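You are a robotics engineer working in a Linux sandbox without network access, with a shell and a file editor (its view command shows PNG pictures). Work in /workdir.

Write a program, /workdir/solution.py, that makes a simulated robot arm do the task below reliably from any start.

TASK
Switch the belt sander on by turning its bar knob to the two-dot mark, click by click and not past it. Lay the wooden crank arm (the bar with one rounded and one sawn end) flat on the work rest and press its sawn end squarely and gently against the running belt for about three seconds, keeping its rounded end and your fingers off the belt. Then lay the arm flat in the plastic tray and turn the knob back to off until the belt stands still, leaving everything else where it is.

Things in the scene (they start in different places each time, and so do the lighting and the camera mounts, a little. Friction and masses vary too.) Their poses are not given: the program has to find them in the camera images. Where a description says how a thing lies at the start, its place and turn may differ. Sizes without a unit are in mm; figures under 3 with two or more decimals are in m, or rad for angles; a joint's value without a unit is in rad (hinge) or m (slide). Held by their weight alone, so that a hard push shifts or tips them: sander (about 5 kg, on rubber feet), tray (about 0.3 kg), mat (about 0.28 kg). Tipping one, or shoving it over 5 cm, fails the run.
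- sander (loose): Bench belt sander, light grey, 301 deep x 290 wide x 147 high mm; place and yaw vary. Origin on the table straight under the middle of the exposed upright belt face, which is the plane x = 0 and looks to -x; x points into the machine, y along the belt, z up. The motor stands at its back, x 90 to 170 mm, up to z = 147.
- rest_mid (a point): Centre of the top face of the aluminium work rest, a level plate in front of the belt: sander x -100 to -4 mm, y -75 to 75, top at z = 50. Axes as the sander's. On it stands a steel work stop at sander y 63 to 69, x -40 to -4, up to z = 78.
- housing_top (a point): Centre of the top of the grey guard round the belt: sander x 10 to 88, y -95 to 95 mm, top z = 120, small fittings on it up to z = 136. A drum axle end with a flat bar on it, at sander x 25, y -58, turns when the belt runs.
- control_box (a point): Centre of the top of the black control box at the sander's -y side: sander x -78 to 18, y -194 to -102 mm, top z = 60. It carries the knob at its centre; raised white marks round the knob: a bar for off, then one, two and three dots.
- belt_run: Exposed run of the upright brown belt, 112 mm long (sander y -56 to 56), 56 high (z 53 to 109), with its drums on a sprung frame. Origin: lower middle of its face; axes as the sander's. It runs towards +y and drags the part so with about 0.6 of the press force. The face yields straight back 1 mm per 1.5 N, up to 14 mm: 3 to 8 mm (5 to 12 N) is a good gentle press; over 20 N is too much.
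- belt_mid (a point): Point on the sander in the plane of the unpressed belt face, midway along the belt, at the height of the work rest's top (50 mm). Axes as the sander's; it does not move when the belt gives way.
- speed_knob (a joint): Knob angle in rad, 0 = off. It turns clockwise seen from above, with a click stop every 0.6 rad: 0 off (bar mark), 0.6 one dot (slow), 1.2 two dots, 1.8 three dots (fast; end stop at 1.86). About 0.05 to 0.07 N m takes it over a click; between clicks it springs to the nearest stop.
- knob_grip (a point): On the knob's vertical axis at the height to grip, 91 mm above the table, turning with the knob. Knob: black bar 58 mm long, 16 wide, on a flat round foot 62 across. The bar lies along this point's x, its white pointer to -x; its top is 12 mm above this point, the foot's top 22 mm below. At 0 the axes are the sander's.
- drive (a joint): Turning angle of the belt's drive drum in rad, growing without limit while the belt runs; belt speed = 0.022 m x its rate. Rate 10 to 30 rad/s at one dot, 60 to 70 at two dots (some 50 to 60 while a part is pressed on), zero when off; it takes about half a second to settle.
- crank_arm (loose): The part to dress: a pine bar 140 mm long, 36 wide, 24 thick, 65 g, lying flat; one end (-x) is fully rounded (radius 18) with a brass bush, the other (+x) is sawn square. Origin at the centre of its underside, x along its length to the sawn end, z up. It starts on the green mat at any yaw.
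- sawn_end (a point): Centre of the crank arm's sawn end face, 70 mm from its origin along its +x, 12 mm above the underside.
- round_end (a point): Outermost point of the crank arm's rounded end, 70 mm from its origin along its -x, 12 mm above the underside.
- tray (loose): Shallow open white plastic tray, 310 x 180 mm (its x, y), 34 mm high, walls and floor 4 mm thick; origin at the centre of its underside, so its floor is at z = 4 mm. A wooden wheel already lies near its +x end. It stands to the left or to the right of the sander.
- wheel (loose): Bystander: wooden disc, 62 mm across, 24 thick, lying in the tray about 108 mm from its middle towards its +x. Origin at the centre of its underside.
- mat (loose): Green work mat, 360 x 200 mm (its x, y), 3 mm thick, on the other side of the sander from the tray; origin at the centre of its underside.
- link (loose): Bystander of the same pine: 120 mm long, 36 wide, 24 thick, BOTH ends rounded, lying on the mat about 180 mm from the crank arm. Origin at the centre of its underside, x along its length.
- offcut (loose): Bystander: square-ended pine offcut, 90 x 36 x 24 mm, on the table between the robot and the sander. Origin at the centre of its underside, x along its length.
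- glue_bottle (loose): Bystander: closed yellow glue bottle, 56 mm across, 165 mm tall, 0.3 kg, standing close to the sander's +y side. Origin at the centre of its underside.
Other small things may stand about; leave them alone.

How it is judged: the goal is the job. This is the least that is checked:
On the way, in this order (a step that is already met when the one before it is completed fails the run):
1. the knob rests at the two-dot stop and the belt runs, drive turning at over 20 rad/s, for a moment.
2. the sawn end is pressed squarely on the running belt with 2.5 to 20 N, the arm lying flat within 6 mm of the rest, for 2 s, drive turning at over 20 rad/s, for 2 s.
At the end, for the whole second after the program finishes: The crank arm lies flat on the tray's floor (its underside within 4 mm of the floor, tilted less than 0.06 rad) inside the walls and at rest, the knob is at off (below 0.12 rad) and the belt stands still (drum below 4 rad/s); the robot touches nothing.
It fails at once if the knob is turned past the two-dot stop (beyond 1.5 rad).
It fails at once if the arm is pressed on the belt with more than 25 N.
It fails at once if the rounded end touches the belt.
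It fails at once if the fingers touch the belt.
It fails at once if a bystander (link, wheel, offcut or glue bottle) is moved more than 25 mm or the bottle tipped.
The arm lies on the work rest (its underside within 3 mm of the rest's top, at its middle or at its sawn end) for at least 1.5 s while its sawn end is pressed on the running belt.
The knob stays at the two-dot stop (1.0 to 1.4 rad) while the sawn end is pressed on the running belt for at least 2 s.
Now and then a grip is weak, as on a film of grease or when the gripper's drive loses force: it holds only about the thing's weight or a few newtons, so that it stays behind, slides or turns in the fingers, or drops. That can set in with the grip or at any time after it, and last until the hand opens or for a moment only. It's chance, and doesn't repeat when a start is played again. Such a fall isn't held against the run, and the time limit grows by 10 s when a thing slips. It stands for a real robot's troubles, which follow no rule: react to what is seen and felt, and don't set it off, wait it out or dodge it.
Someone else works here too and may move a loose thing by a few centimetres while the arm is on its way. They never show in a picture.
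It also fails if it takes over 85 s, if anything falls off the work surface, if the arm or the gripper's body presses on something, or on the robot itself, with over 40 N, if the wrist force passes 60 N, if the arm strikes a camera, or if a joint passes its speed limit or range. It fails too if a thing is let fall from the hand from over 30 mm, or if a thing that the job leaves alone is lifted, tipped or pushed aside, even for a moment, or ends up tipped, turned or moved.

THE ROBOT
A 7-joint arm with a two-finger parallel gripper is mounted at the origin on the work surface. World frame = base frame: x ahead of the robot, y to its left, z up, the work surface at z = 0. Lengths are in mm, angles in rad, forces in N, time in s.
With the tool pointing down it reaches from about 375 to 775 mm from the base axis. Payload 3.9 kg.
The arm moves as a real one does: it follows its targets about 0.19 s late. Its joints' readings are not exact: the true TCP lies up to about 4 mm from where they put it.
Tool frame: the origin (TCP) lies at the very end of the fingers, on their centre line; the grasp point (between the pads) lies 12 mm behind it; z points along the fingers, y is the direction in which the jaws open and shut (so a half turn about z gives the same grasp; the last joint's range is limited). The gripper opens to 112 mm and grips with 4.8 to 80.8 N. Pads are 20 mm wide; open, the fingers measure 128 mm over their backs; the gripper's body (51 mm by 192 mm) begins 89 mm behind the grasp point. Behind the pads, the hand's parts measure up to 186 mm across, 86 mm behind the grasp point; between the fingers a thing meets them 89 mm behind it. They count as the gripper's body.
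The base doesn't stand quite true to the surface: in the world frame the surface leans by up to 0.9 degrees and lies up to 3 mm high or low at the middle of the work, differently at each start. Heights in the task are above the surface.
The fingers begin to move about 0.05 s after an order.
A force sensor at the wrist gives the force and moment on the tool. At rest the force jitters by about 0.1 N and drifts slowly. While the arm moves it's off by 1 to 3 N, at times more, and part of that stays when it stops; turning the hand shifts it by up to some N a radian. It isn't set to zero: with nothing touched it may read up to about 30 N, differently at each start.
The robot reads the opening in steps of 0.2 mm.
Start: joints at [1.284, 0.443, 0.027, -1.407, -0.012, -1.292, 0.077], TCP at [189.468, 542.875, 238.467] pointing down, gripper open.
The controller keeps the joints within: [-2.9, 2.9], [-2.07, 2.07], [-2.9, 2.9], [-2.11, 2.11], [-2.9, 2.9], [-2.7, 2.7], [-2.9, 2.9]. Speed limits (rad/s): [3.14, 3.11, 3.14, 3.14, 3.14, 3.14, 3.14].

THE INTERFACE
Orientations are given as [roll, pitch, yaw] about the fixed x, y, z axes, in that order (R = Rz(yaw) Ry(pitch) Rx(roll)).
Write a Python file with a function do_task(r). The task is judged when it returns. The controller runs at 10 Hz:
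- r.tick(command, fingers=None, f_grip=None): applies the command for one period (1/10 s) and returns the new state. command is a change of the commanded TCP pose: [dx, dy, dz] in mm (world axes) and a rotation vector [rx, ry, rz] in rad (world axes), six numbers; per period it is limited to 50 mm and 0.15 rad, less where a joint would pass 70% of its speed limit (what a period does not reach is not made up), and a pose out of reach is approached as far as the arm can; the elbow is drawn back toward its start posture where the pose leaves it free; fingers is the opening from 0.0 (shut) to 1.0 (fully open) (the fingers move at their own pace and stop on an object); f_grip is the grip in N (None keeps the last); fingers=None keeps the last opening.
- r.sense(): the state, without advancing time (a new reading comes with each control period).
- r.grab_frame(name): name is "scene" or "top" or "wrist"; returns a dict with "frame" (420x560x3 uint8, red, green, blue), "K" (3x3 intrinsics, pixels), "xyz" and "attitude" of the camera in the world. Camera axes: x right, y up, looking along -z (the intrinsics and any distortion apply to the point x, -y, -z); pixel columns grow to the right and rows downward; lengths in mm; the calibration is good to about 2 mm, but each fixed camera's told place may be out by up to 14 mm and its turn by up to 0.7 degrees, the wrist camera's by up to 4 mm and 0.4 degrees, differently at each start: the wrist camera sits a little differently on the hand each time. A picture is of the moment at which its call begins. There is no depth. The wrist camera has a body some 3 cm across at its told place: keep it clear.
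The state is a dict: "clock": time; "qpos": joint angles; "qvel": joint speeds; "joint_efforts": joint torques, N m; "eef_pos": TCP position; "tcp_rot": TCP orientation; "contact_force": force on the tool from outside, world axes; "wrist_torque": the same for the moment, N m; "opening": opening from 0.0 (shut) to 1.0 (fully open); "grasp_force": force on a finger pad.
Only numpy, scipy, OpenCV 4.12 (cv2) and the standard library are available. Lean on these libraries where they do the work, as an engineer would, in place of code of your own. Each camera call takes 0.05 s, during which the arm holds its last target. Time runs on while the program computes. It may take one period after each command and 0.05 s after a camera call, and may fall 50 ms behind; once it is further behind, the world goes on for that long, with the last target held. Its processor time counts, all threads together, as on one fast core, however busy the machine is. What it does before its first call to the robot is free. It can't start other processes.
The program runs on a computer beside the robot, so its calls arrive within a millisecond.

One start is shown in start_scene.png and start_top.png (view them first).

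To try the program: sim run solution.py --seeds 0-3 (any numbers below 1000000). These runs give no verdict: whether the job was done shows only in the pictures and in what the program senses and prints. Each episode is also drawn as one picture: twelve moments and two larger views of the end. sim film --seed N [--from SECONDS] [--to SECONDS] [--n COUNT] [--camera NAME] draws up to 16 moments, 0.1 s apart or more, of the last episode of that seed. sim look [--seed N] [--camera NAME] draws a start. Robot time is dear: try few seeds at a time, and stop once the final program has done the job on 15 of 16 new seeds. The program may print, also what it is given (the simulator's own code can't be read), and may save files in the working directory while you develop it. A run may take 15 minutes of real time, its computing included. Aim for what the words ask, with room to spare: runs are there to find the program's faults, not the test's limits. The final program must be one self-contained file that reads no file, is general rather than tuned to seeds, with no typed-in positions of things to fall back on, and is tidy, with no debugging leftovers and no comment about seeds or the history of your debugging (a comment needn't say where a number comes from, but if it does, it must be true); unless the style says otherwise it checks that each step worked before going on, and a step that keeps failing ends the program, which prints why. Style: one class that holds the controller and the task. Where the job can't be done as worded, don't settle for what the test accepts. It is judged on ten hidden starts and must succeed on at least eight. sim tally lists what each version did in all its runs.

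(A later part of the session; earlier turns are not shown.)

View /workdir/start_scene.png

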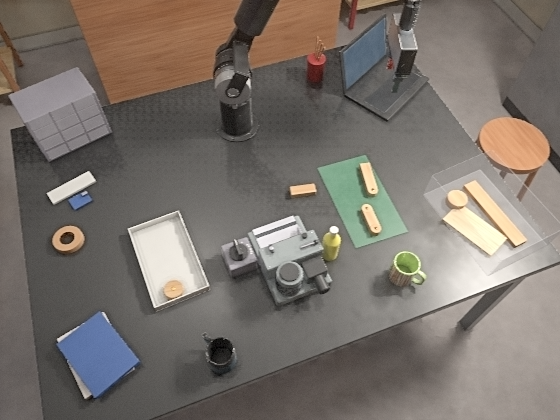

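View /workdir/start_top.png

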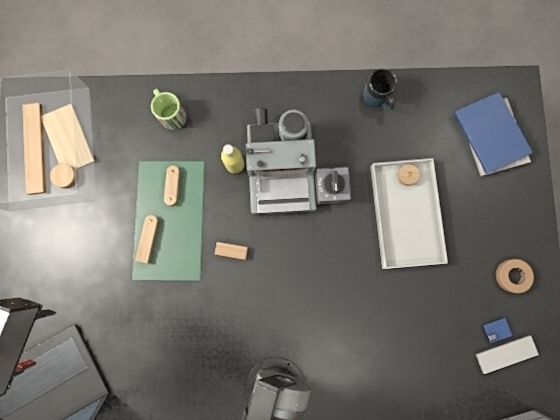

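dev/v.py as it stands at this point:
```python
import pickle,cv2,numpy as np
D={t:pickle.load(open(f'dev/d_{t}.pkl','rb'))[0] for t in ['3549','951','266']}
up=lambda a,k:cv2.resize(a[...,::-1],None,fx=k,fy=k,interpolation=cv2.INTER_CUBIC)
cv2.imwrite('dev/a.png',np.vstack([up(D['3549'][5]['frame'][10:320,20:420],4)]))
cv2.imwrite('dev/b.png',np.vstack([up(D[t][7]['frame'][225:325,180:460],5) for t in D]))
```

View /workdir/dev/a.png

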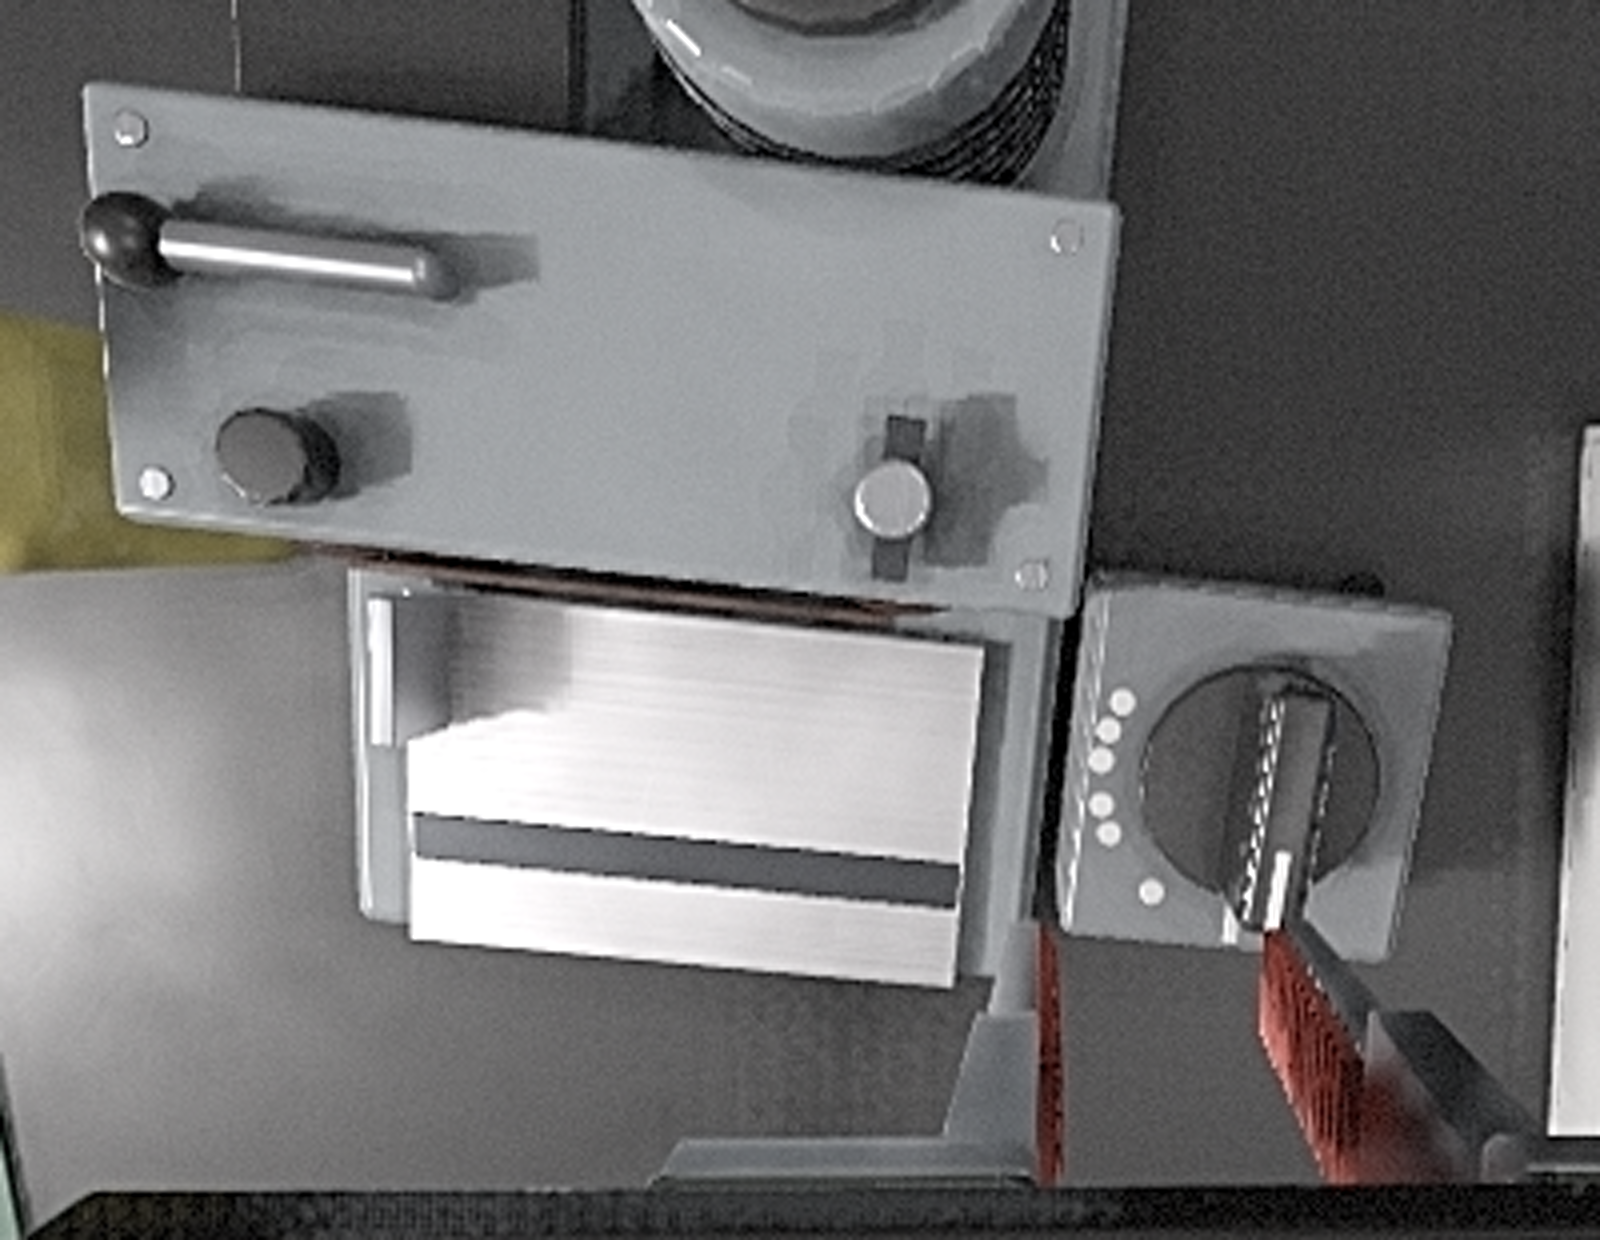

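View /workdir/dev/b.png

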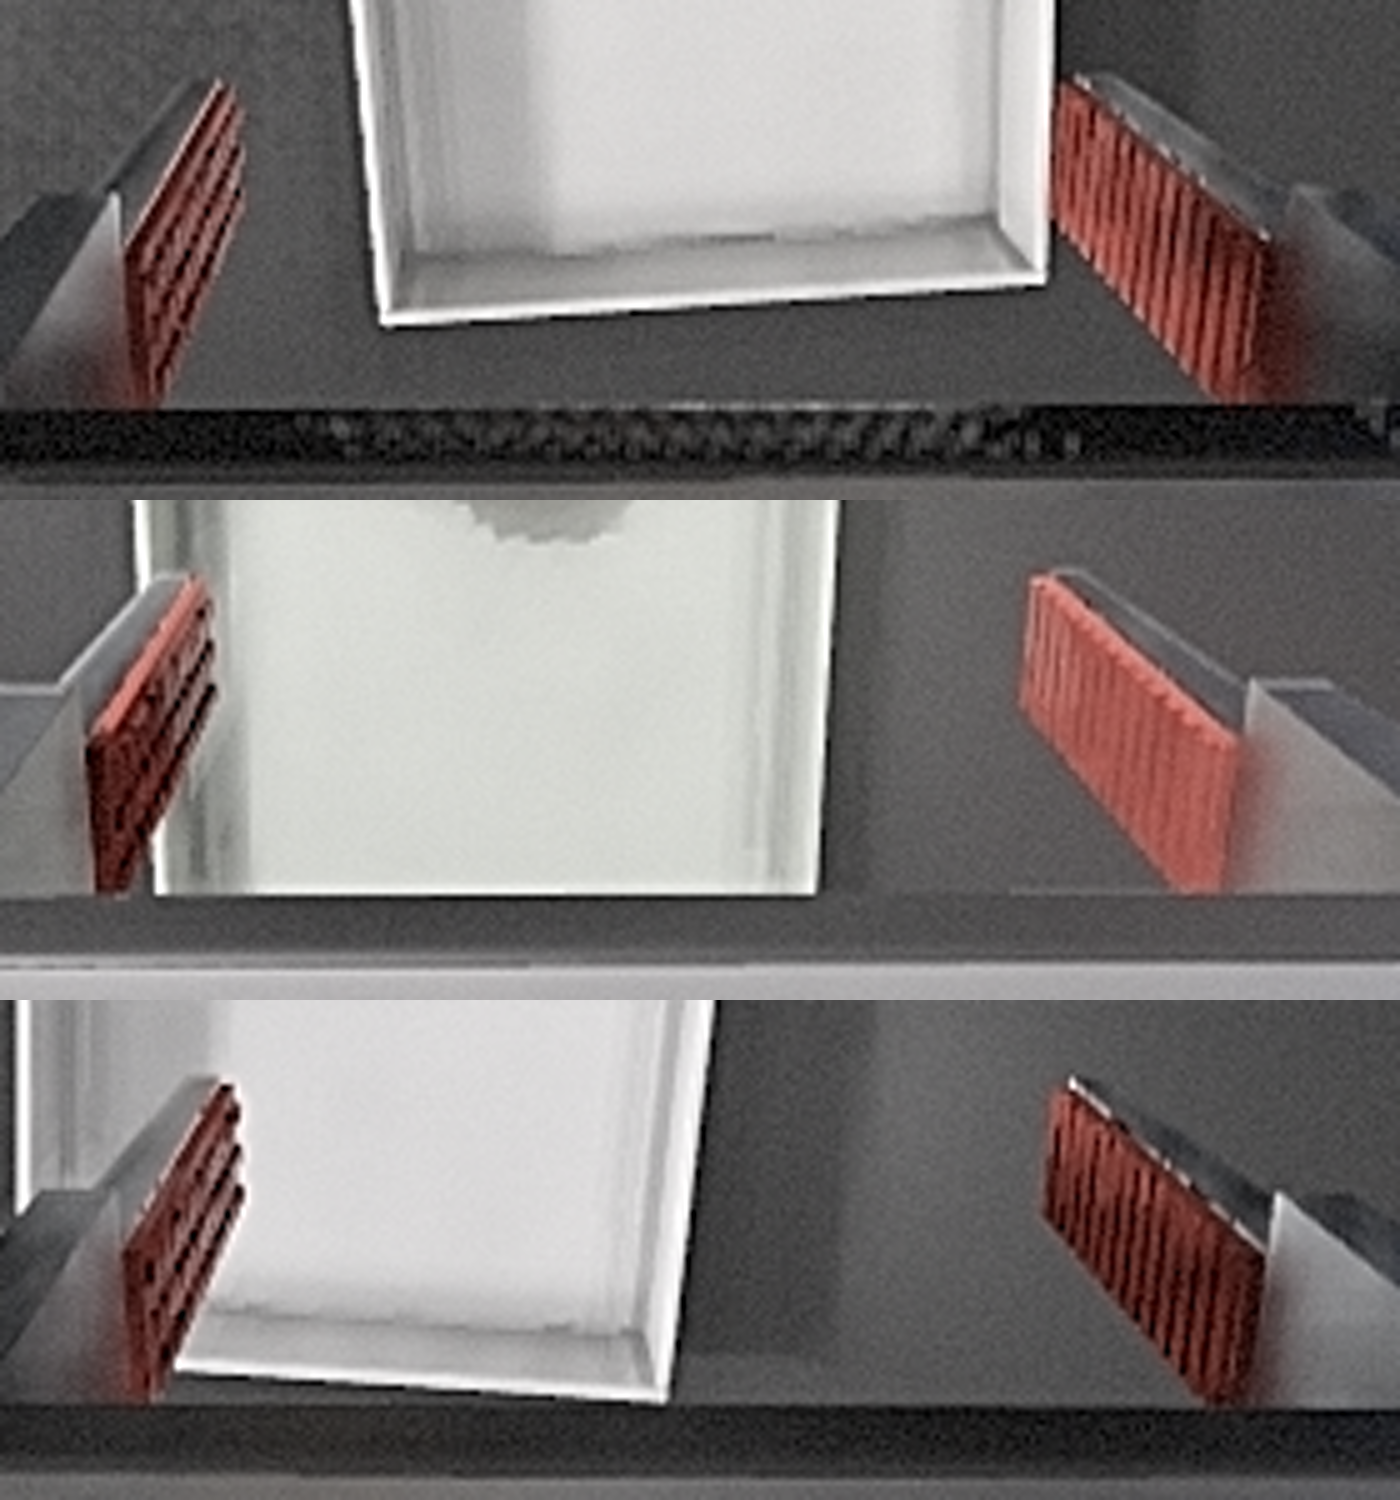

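```bash
cd /workdir; cat > dev/vis.py <<'E'
from types import SimpleNamespace
import cv2, numpy as np
from scipy.optimize import least_squares
from scipy.spatial.transform import Rotation
def rot(p): return Rotation.from_euler('xyz',p[3:]).as_matrix()
def place(p,pts): return np.asarray(pts,float)@rot(p).T+p[:3]
def mkview(f):
    R=Rotation.from_euler('xyz',f['attitude']).as_matrix()*[1,-1,-1]
    rgb=f['frame'].astype(np.float32)
    return SimpleNamespace(rgb=rgb,K=f['K'],R=R,p=np.array(f['xyz']),grey=cv2.cvtColor(rgb,cv2.COLOR_RGB2GRAY))
def project(v,pts):
    q=(pts-v.p)@v.R@v.K.T
    return q[...,:2]/q[...,2:]
def ortho(v,img,z,c,half,res):
    A=np.array([[res,0,c[0]-half[0]],[0,res,c[1]-half[1]],[0,0,z]])-np.outer(v.p,[0,0,1])
    return cv2.warpPerspective(img,v.K@v.R.T@A,(int(2*half[0]/res),int(2*half[1]/res)),flags=cv2.INTER_LINEAR|cv2.WARP_INVERSE_MAP)
E
cat > dev/v.py <<'E'
import pickle,sys; sys.path.insert(0,'dev')
from vis import *
D={t:pickle.load(open(f'dev/d_{t}.pkl','rb'))[0] for t in ['3549','951','266']}
rows=[]
for t in D:
    v=mkview(D[t][1]); o=ortho(v,v.rgb,50,(550,0),(350,550),2)
    for x in range(200,900,100): cv2.line(o,((x-200)//2,0),((x-200)//2,550),(255,0,0),1)
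    for y in range(-500,600,100): cv2.line(o,(0,(y+550)//2),(350,(y+550)//2),(255,0,0),1)
    rows.append(o[::-1])
cv2.imwrite('dev/a.png',np.hstack(rows)[...,::-1])
ims=[]
for t in D:
    f=D[t][2]; v=mkview(f); T=np.r_[f['s']['eef_pos'],f['s']['tcp_rot']]
    r,g,b=cv2.split(v.rgb); red=(r-g)/(r+g+20)
    k=6
    a=cv2.resize(np.hstack([np.clip(red*500,0,255)[...,None].repeat(3,2)]),None,fx=k,fy=k,interpolation=cv2.INTER_CUBIC)
    for s in (1,-1):
        P=project(v,place(T,[[10,s*56,-40],[10,s*56,0],[-10,s*56,0],[-10,s*56,-40]]))
        cv2.polylines(a,[np.int32((P+.5)*k)],True,(0,255,0),1)
    ims.append(a[230*k:315*k,180*k:450*k])
cv2.imwrite('dev/b.png',np.vstack(ims))
E
python3 dev/v.py
```

View /workdir/dev/a.png

View /workdir/dev/b.png

```text
[ WARN:0@0.899] global loadsave.cpp:1063 imwrite_ Unsupported depth image for selected encoder is fallbacked to CV_8U.
```

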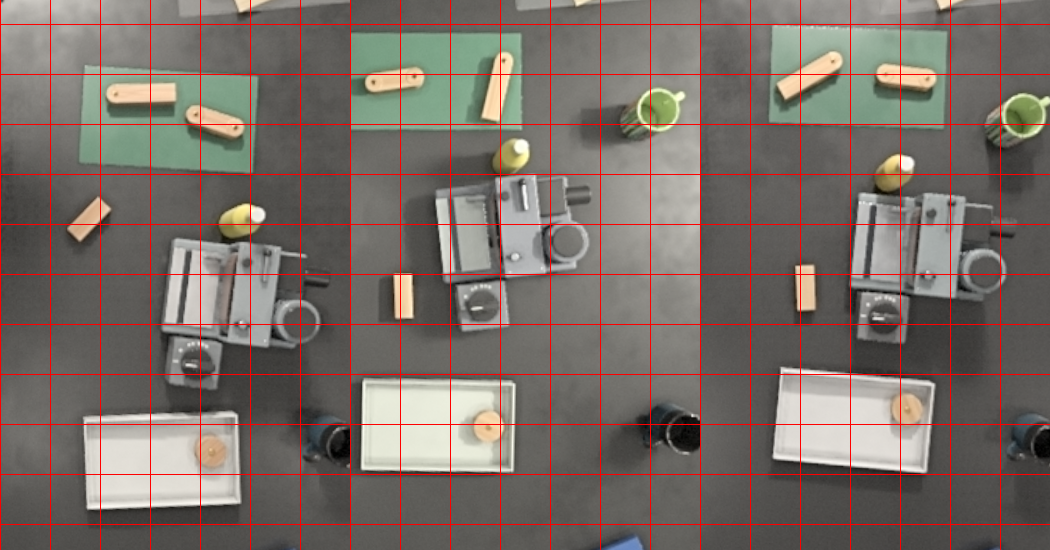

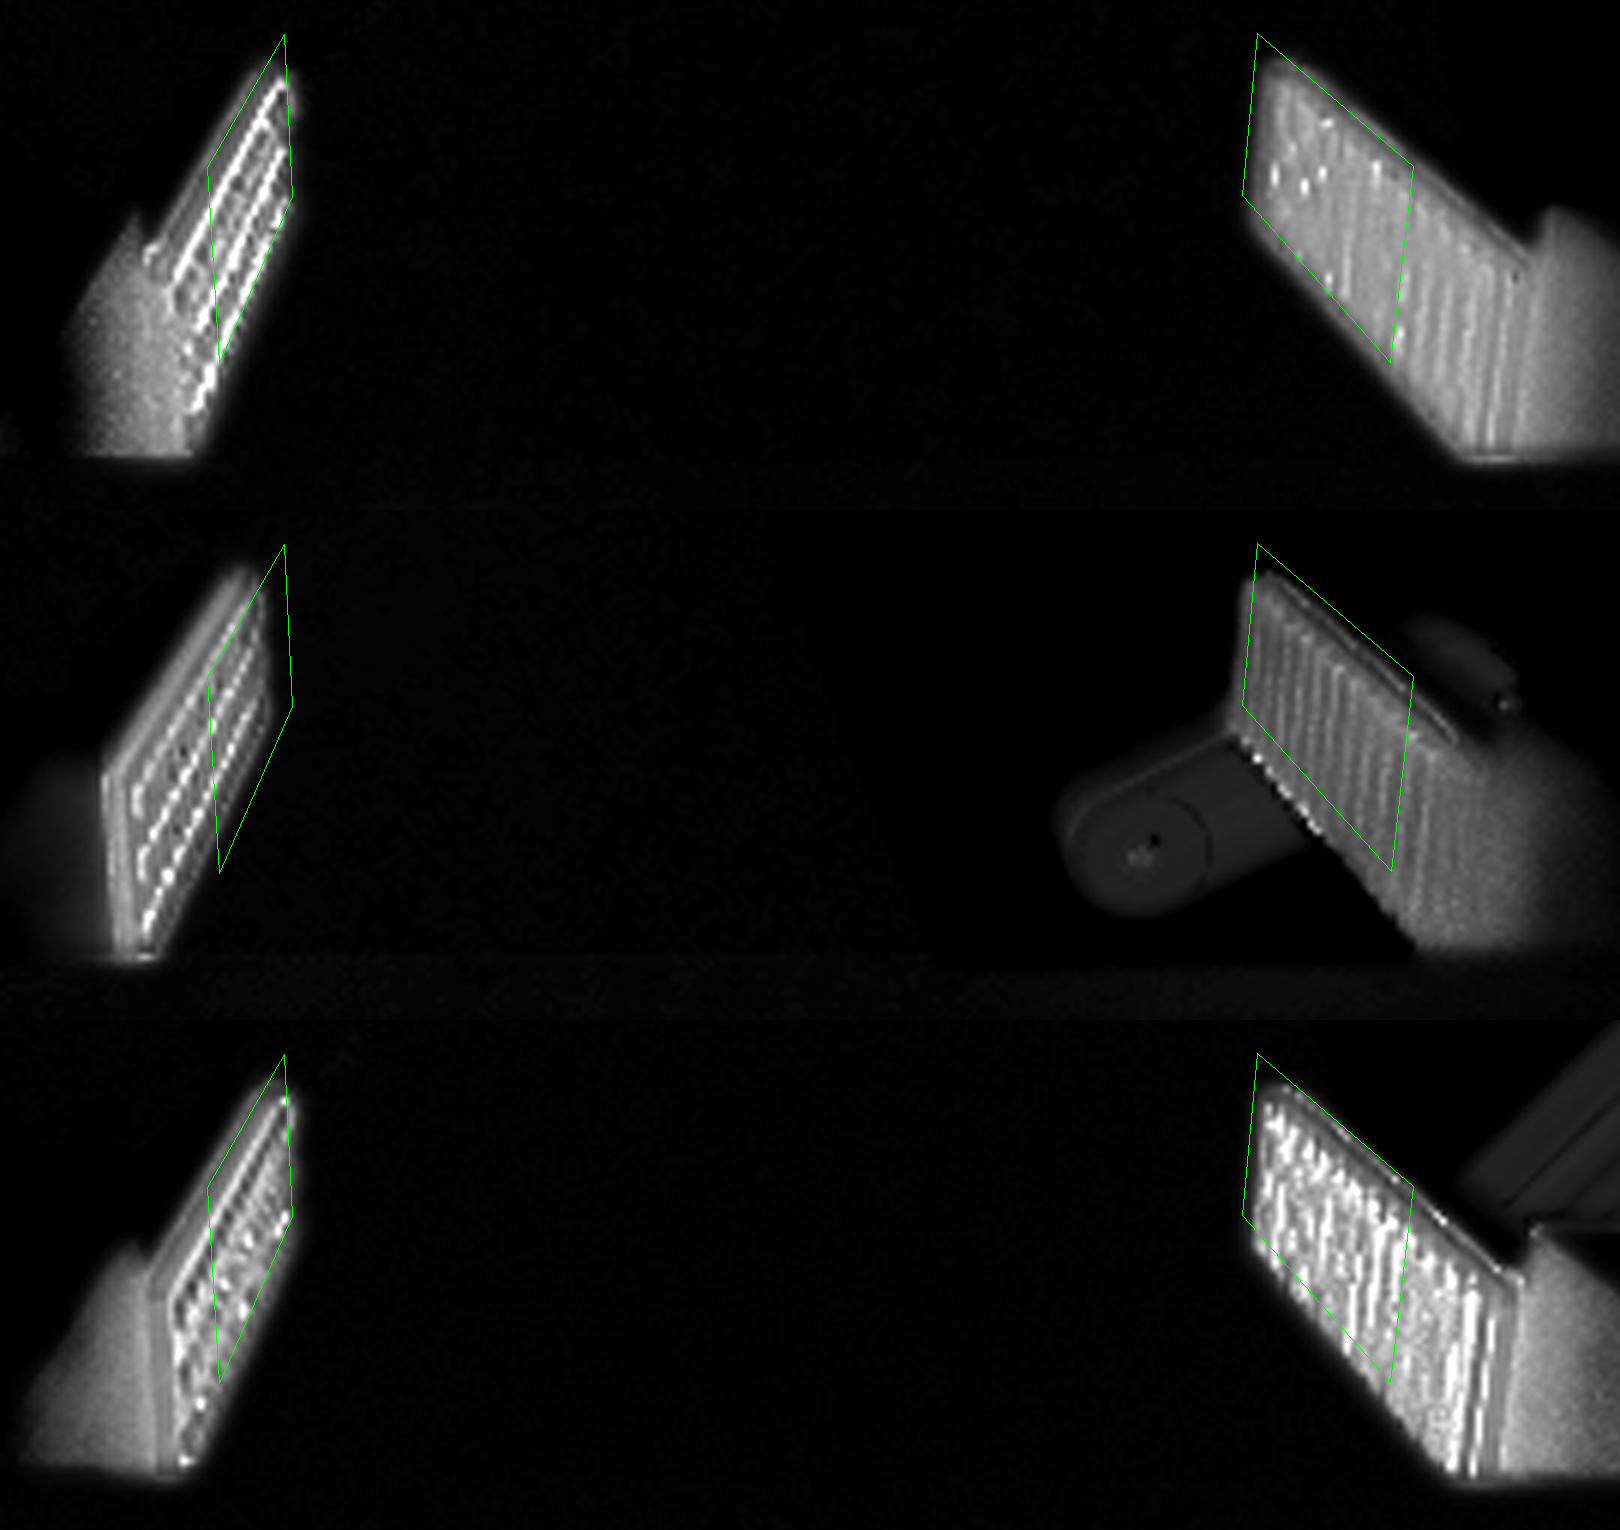

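```bash
cd /workdir; cat > dev/fk.py <<'E'
import pickle,numpy as np
from scipy.spatial.transform import Rotation as R
fr,log=pickle.load(open('dev/d_266.pkl','rb'))
A=[];b=[]
for c,s in log:
    q=s['qpos']; M=R.from_euler('ZYZ',q[:3]); M2=M*R.from_euler('YZ',[-q[3],q[4]])
    T=R.from_euler('xyz',s['tcp_rot'])
    A.append(np.c_[[0,0,1],M.apply([0,0,1]),M2.apply([0,0,1]),M.apply([1,0,0]),M2.apply([1,0,0]) *0]); b.append(s['eef_pos'])
A=np.vstack(A);b=np.hstack(b);x,*_=np.linalg.lstsq(A,b,rcond=None);print(x,np.std(A@x-b))
x,*_=np.linalg.lstsq(A[:,:3],b,rcond=None);print(x,np.std(A[:,:3]@x-b))
d=np.sqrt(x[1]**2+x[2]**2+2*x[1]*x[2]*np.cos(2.11))
for z in (10,55,100,150,200): print(z,np.sqrt(d*d-(z-x[0])**2),np.sqrt((x[1]+x[2])**2-(z-x[0])**2))
for t in ['3549','951','266']:
    f=pickle.load(open(f'dev/d_{t}.pkl','rb'))[0][1]; print(f['xyz'],f['attitude'],f['K'][0])
E
python3 dev/fk.py; rm dev/top_*; time (for s in $(seq 100 147); do p=$(sim look --seed $s --camera top | awk '{print $2}'); cp $p dev/top_$s.png; done)
```

```text
[228.81077632 182.57181278 501.58013108  19.74957652   0.        ] 14.912857553400537
[228.51359605 180.4505885  521.31850714] 14.919162760742003
10 399.9798814465298 666.8820524931108
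55 421.4559635433352 679.9800699885881
100 437.2829208310132 689.901528644448
150 448.96292993435065 697.3632330648646
200 454.8835807764127 701.1895880825779
[ 330.02397025  -36.90821585 1248.37673443] [ 0.15490435  0.00717675 -1.58379943] [421.9696126    0.         281.95692486]
[ 317.97431081  -11.85568489 1262.68019304] [ 0.15196592  0.00828526 -1.5905575 ] [421.9696126    0.         281.95692486]
[ 317.38106747  -13.02439134 1273.77952263] [ 0.16583102 -0.01446256 -1.55770199] [421.9696126    0.         281.95692486]

real	4m7.121s
user	0m2.316s
sys	0m0.673s
```

```bash
cd /workdir; cat > dev/fk.py <<'E'
import pickle,numpy as np,itertools
np.set_printoptions(suppress=True,precision=1)
from scipy.spatial.transform import Rotation as R
fr,log=pickle.load(open('dev/d_266.pkl','rb'))
for s3 in (1,-1):
  A=[];b=[]
  for c,s in log:
    q=s['qpos']; M=R.from_euler('ZYZ',q[:3]*[1,1,s3]); M2=M*R.from_euler('Y',-q[3])
    T=R.from_euler('xyz',s['tcp_rot'])
    A.append(np.c_[[0,0,1],M.apply([0,0,1]),M2.apply([0,0,1]),M.apply([1,0,0]),M2.apply([1,0,0]),R.from_euler('Z',q[0]).apply([0,1,0]),R.from_euler('Z',q[0]).apply([1,0,0]),M.apply([0,1,0])]); b.append(s['eef_pos'])
  A=np.vstack(A);b=np.hstack(b)
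  for cols in ([0,1,2],[0,1,2,5],[0,1,2,3,4],[0,1,2,3,4,5,6,7]):
    x,*_=np.linalg.lstsq(A[:,cols],b,rcond=None);print(s3,x,np.std(A[:,cols]@x-b))
E
python3 dev/fk.py; python3 -c "
import cv2,numpy as np
ims=[cv2.imread(f'dev/top_{s}.png')[60:340,70:490] for s in range(100,124)]
cv2.imwrite('dev/m.png',np.vstack([np.hstack(ims[i:i+4]) for i in range(0,24,4)]))"
```

View /workdir/dev/m.png

```text
1 [228.5 180.5 521.3] 14.919162760742003
1 [-39.3 431.  388.7 -36.8] 5.35544113074092
1 [282.3 481.2 522.3 -17.8 350.7] 13.48266348443455
1 [ -67.1  472.3  387.7   -0.2   16.9   65.6   -0.  -103.7] 1.2692367120743921
-1 [-1376.9  1682.9  -274. ] 51.7982699646296
-1 [-628.1  982.    97.  -102.9] 30.4995082601071
-1 [-1589.6   491.7  -194.7   -13.  -1379. ] 43.261978046245105
-1 [-380.5  439.3 -238.4   11.4 -108.2 -219.2  540.4  164.4] 15.09067661979738
```

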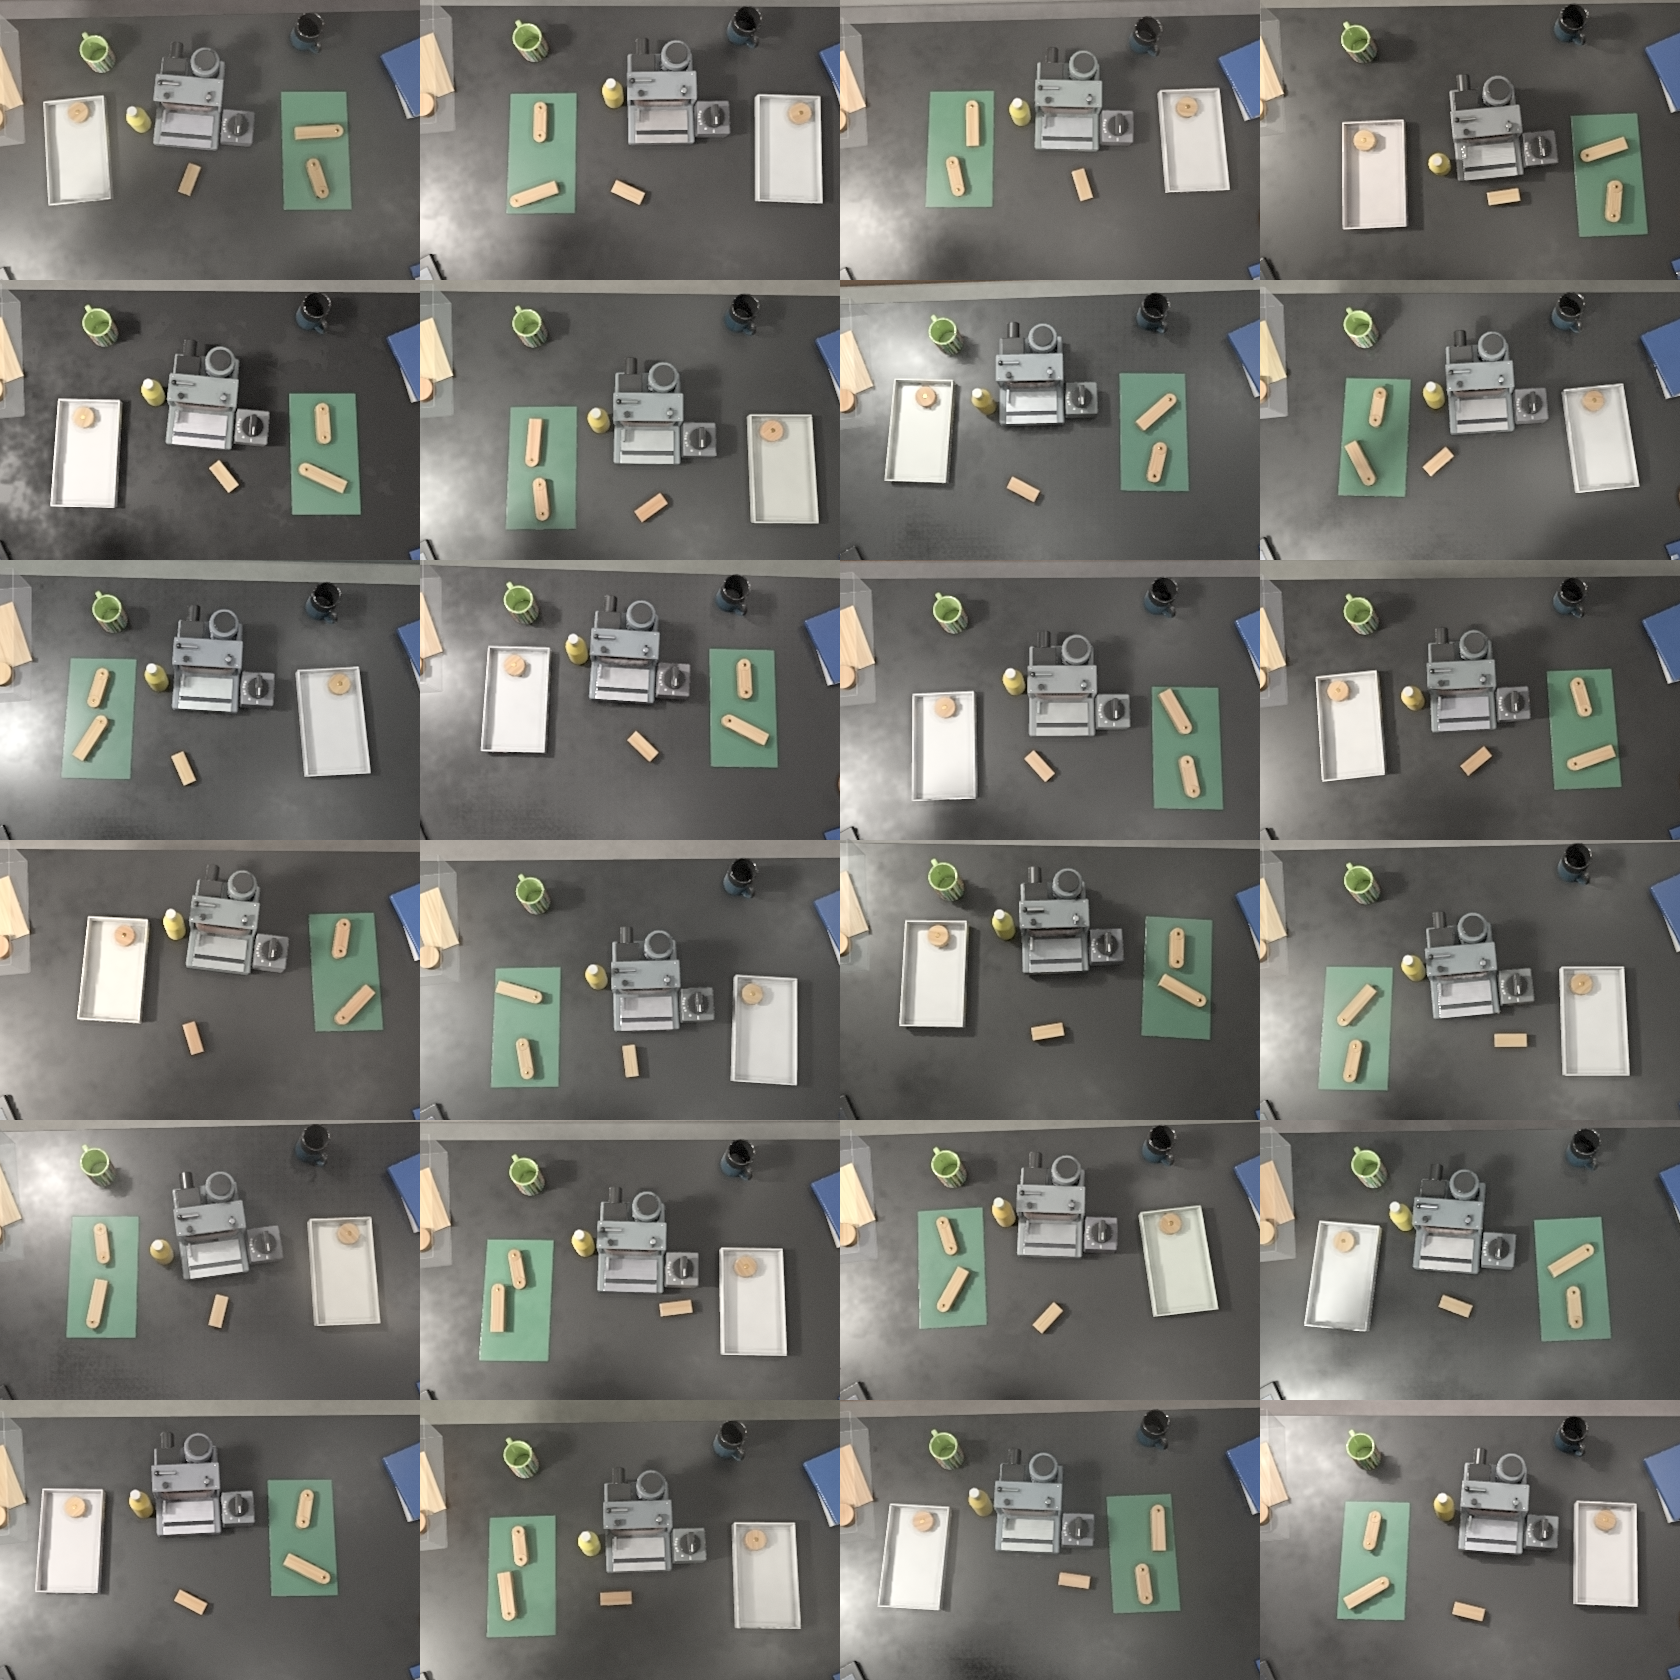

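```bash
cd /workdir; cat > dev/p2.py <<'E'
import numpy as np
np.set_printoptions(suppress=True,precision=2,linewidth=150)
def do_task(r):
    s=r.sense()
    cmd=np.r_[s['eef_pos'],s['tcp_rot'][2]]
    def go(p,T,fingers=None,v=False,w=5):
        nonlocal cmd,s
        p=np.array(p,float); a=cmd.copy(); n=int(T*10)
        for i in range(1,n+w+1):
            u=min(1,i/n); u=u*u*(3-2*u); q=a+(p-a)*u; d=q-cmd; cmd=q
            s=r.tick([d[0],d[1],d[2],0,0,d[3]],fingers)
            if v: print('  ',cmd,s['eef_pos'],s['tcp_rot'],s['qpos'])
        print(cmd,s['eef_pos'],s['tcp_rot'],s['qpos'],s['contact_force'])
    go([450,0,220,-2.7],3.8,0)
    go([450,0,220,-3.0],.5)
    go([450,0,220,-3.2],.5,w=10)
    go([450,0,220,-3.4],.5,w=10)
    go([450,0,220,2.7],6)
    go([450,0,220,3.0],.5)
    go([450,0,220,3.2],.5,w=10)
    go([400,0,120,0],3.5)
    go([375,0,60,0],1)
    go([355,0,60,0],.5)
    go([400,0,60,0],.6)
    go([400,0,10,0],1)
    f0=s['contact_force']
    for i in range(30):
        s=r.tick([0,0,-1,0,0,0]); cmd[2]-=1; f=s['contact_force']-f0; print(cmd[2],s['eef_pos'],f)
        if f[2]>8: break
    for i in range(8):
        s=r.tick([0]*6); print(cmd[2],s['eef_pos'],s['contact_force']-f0)
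    go([400,0,30,0],.5)
E
sim run dev/p2.py --seeds 0
```

```text
seed 0: ran (30.4 s)
  peaks (forces smoothed over 0.04 s; joint_speed as a share of its limit): {'wrist_N': 45.46, 'joint_speed': 0.66}
  printed:
    [450.    0.  220.   -2.7] [451.58   0.78 220.36] [-3.14 -0.   -2.67] [ 0.51  0.35 -0.54 -1.68  0.19 -1.16  2.59] [  1.28   2.68 -11.09]
    [450.   0. 220.  -3.] [450.25   0.02 220.71] [-3.14  0.   -2.97] [ 0.54  0.36 -0.59 -1.68  0.22 -1.16  2.87] [  0.55   3.31 -11.41]
    [450.    0.  220.   -3.2] [450.16   0.31 220.65] [3.14 0.   3.11] [ 0.72  0.52 -0.92 -1.63  0.43 -1.21  2.89] [  0.47   4.12 -11.24]
    [450.    0.  220.   -3.4] [450.2    0.35 220.64] [3.14 0.   2.91] [ 0.79  0.7  -1.18 -1.59  0.67 -1.31  2.89] [  0.83   4.67 -11.44]
    [450.    0.  220.    2.7] [449.85  -0.14 221.71] [-3.14  0.    2.71] [ 0.03  0.19  0.07 -1.8  -0.02 -1.14 -2.61] [  0.44   4.83 -11.33]
    [450.   0. 220.   3.] [450.2    0.64 220.24] [ 3.14 -0.    3.01] [-0.05  0.18  0.16 -1.82 -0.03 -1.14 -2.89] [  0.59   4.45 -11.43]
    [450.    0.  220.    3.2] [451.27   3.06 220.28] [ 3.13 -0.   -3.12] [-0.82  0.09  1.05 -1.96 -0.08 -1.14 -2.9 ] [  0.35   3.6  -11.38]
    [400.   0. 120.   0.] [400.04   2.76 119.8 ] [ 3.13  0.   -0.04] [ 0.09  0.23  0.03 -2.07 -0.02 -0.84  0.17] [  5.42   5.05 -11.26]
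    [375.   0.  60.   0.] [376.64   2.99  60.55] [ 3.13 -0.   -0.04] [ 0.41  0.4  -0.36 -2.11  0.21 -0.67 -0.04] [  5.71   4.62 -11.4 ]
    [355.   0.  60.   0.] [357.2    2.97  60.45] [ 3.13 -0.   -0.04] [ 0.6   0.46 -0.59 -2.11  0.38 -0.68 -0.2 ] [  5.66   4.32 -11.27]
    [400.   0.  60.   0.] [401.09   2.94  60.38] [ 3.13 -0.   -0.04] [ 0.54  0.52 -0.55 -2.    0.39 -0.73 -0.21] [  5.25   4.68 -11.24]
    [400.   0.  10.   0.] [401.36   2.99  10.44] [ 3.13 -0.   -0.04] [ 0.47  0.6  -0.48 -2.03  0.46 -0.61 -0.28] [  5.5    4.34 -11.14]
    9.0 [401.33   3.01  10.36] [-0.11  0.04  0.14]
    8.0 [401.36   3.02   9.92] [-0.26 -0.05  0.11]
    7.0 [401.31   3.01   9.09] [-0.15  0.24 -0.24]
    6.0 [401.23   2.98   8.09] [-0.12 -0.22 -0.11]
    5.0 [401.26   2.94   7.11] [-0.25 -0.17 -0.17]
    4.0 [401.24   2.95   6.12] [-0.33  0.15  0.08]
    3.0 [401.26   2.97   5.13] [ 0.49  0.2  -0.28]
    2.0 [401.25   2.94   4.14] [-0.16  0.05  0.  ]
    1.0 [401.27   2.92   3.55] [-1.96  2.91 23.44]
    1.0 [401.27   2.95   3.49] [-3.9   2.88 33.45]
    1.0 [401.24   2.95   3.45] [-5.3   3.78 40.96]
    1.0 [401.24   2.95   3.45] [-5.86  3.74 43.57]
    1.0 [401.25   2.94   3.45] [-6.01  3.73 44.32]
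    1.0 [401.28   2.94   3.47] [-6.09  3.87 44.63]
    1.0 [401.26   2.97   3.45] [-6.25  3.76 44.72]
    1.0 [401.28   2.96   3.46] [-6.16  3.86 44.76]
    1.0 [401.29   2.93   3.46] [-6.09  3.82 44.8 ]
    [400.   0.  30.   0.] [401.04   3.05  29.9 ] [ 3.13 -0.   -0.04] [ 0.5   0.57 -0.51 -2.02  0.44 -0.66 -0.25] [  5.41   4.44 -11.19]
seed 0 drawn, picture: /workdir/pics/film_5_0.png
1 run
```

```bash
cd /workdir; cat > dev/vis.py <<'E'
from types import SimpleNamespace
import cv2, numpy as np
from numpy.lib.stride_tricks import sliding_window_view
from scipy.optimize import least_squares
from scipy.spatial.transform import Rotation
def rot(p): return Rotation.from_euler('xyz',p[3:]).as_matrix()
def place(p,pts): return np.asarray(pts,float)@rot(p).T+p[:3]
def mkview(f):
    R=Rotation.from_euler('xyz',f['attitude']).as_matrix()*[1,-1,-1]
    rgb=cv2.GaussianBlur(f['frame'].astype(np.float32),(0,0),0.7)
    return SimpleNamespace(rgb=f['frame'],K=f['K'],R=R,p=np.array(f['xyz']),grey=cv2.cvtColor(rgb,cv2.COLOR_RGB2GRAY))
def project(v,pts):
    q=(pts-v.p)@v.R@v.K.T
    return q[...,:2]/q[...,2:]
E
cat > dev/v.py <<'E'
import pickle,sys; sys.path.insert(0,'dev')
from vis import *
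np.set_printoptions(suppress=True,precision=3)
f=pickle.load(open('dev/d_3549.pkl','rb'))[0][5]; v=mkview(f)
px=np.array([[85,84],[1118,203],[1078,612],[120,518],[411,938],[951,987],[982,647],[1452,610],[1390,960],[1058,932]])
px=(px+.5)/4-.5+[20,10]
P=np.array([[88,95,120],[88,-95,120],[10,-95,120],[10,95,120],[-100,75,50],[-100,-75,50],[-4,-75,50],[18,-194,60],[-78,-194,60],[-78,-102,60.]])
r=least_squares(lambda p:(project(v,place(p,P))-px).ravel(),[630,-20,0,0,0,0]); print(r.x,r.fun.reshape(-1,2))
def o(z,x0,x1,y0,y1,k):
    X,Y=np.meshgrid(np.arange(x0,x1,1/k),np.arange(y0,y1,1/k))
    uv=project(v,place(r.x,np.dstack([X,Y,X*0+z]).reshape(-1,3))).reshape(*X.shape,2).astype('f4')
    a=cv2.remap(v.rgb,uv,None,cv2.INTER_CUBIC)
    for x in range(x0,x1,10): cv2.line(a,((x-x0)*k,0),((x-x0)*k,999),(255,0,0)); cv2.putText(a,str(x),((x-x0)*k,12),0,.35,(0,255,0))
    for y in range(y0,y1,10): cv2.line(a,(0,(y-y0)*k),(999,(y-y0)*k),(255,0,0)); cv2.putText(a,str(y),(0,(y-y0)*k),0,.35,(0,255,0))
    return a[...,::-1]
cv2.imwrite('dev/a.png',np.vstack([np.hstack([o(61,-90,30,-210,-90,6),o(50,-110,10,-90,30,6)]),np.hstack([o(103,-90,30,-210,-90,6),o(126,-20,100,-110,10,6)])]))
def back(p,z):
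    p=(np.array(p)+.5)/4-.5+[20,10]
    return least_squares(lambda q:project(v,place(r.x,[[*q,z]]))[0]-p,[0,0]).x
for p in [(1151,891),(1109,833),(1101,804),(1102,760),(1108,729),(1122,702)]:
    q=back(p,61)-[-30,-148]; print(q,np.hypot(*q),np.arctan2(q[1],-q[0]))
print(back((414,814),50),back((414,856),50),back((957,865),50),back((955,908),50),back((893,498),134),back((1284,852),103),back((1275,925),103))
E
python3 dev/v.py
```

View /workdir/dev/a.png

```text
[623.582 -28.443   3.362   0.021   0.017  -0.097] [[ 0.503 -0.604]
 [ 0.261 -0.605]
 [-0.515  0.74 ]
 [-0.231  0.457]
 [ 0.457  0.581]
 [ 0.404 -0.203]
 [ 0.051 -0.193]
 [-0.411 -0.306]
 [-0.207  0.283]
 [-0.369  0.019]]
[-33.811  21.925] 40.29786630219614 0.5752931083515899
[-18.906  34.976] 39.758920245850824 1.0752507260095303
[-11.267  37.96 ] 39.597161139166076 1.2822773096107418
[ 0.481 38.994] 38.99649622451241 1.5831395725920463
[ 8.771 38.337] 39.32711760800431 1.795703226171972
[16.13  35.505] 38.99677342316108 1.9972186213140837
[-63.807  73.984] [-75.633  74.212] [-64.471 -73.306] [-76.893 -73.775] [ 28.894 -57.732] [ -39.705 -149.28 ] [ -57.346 -149.726]
```

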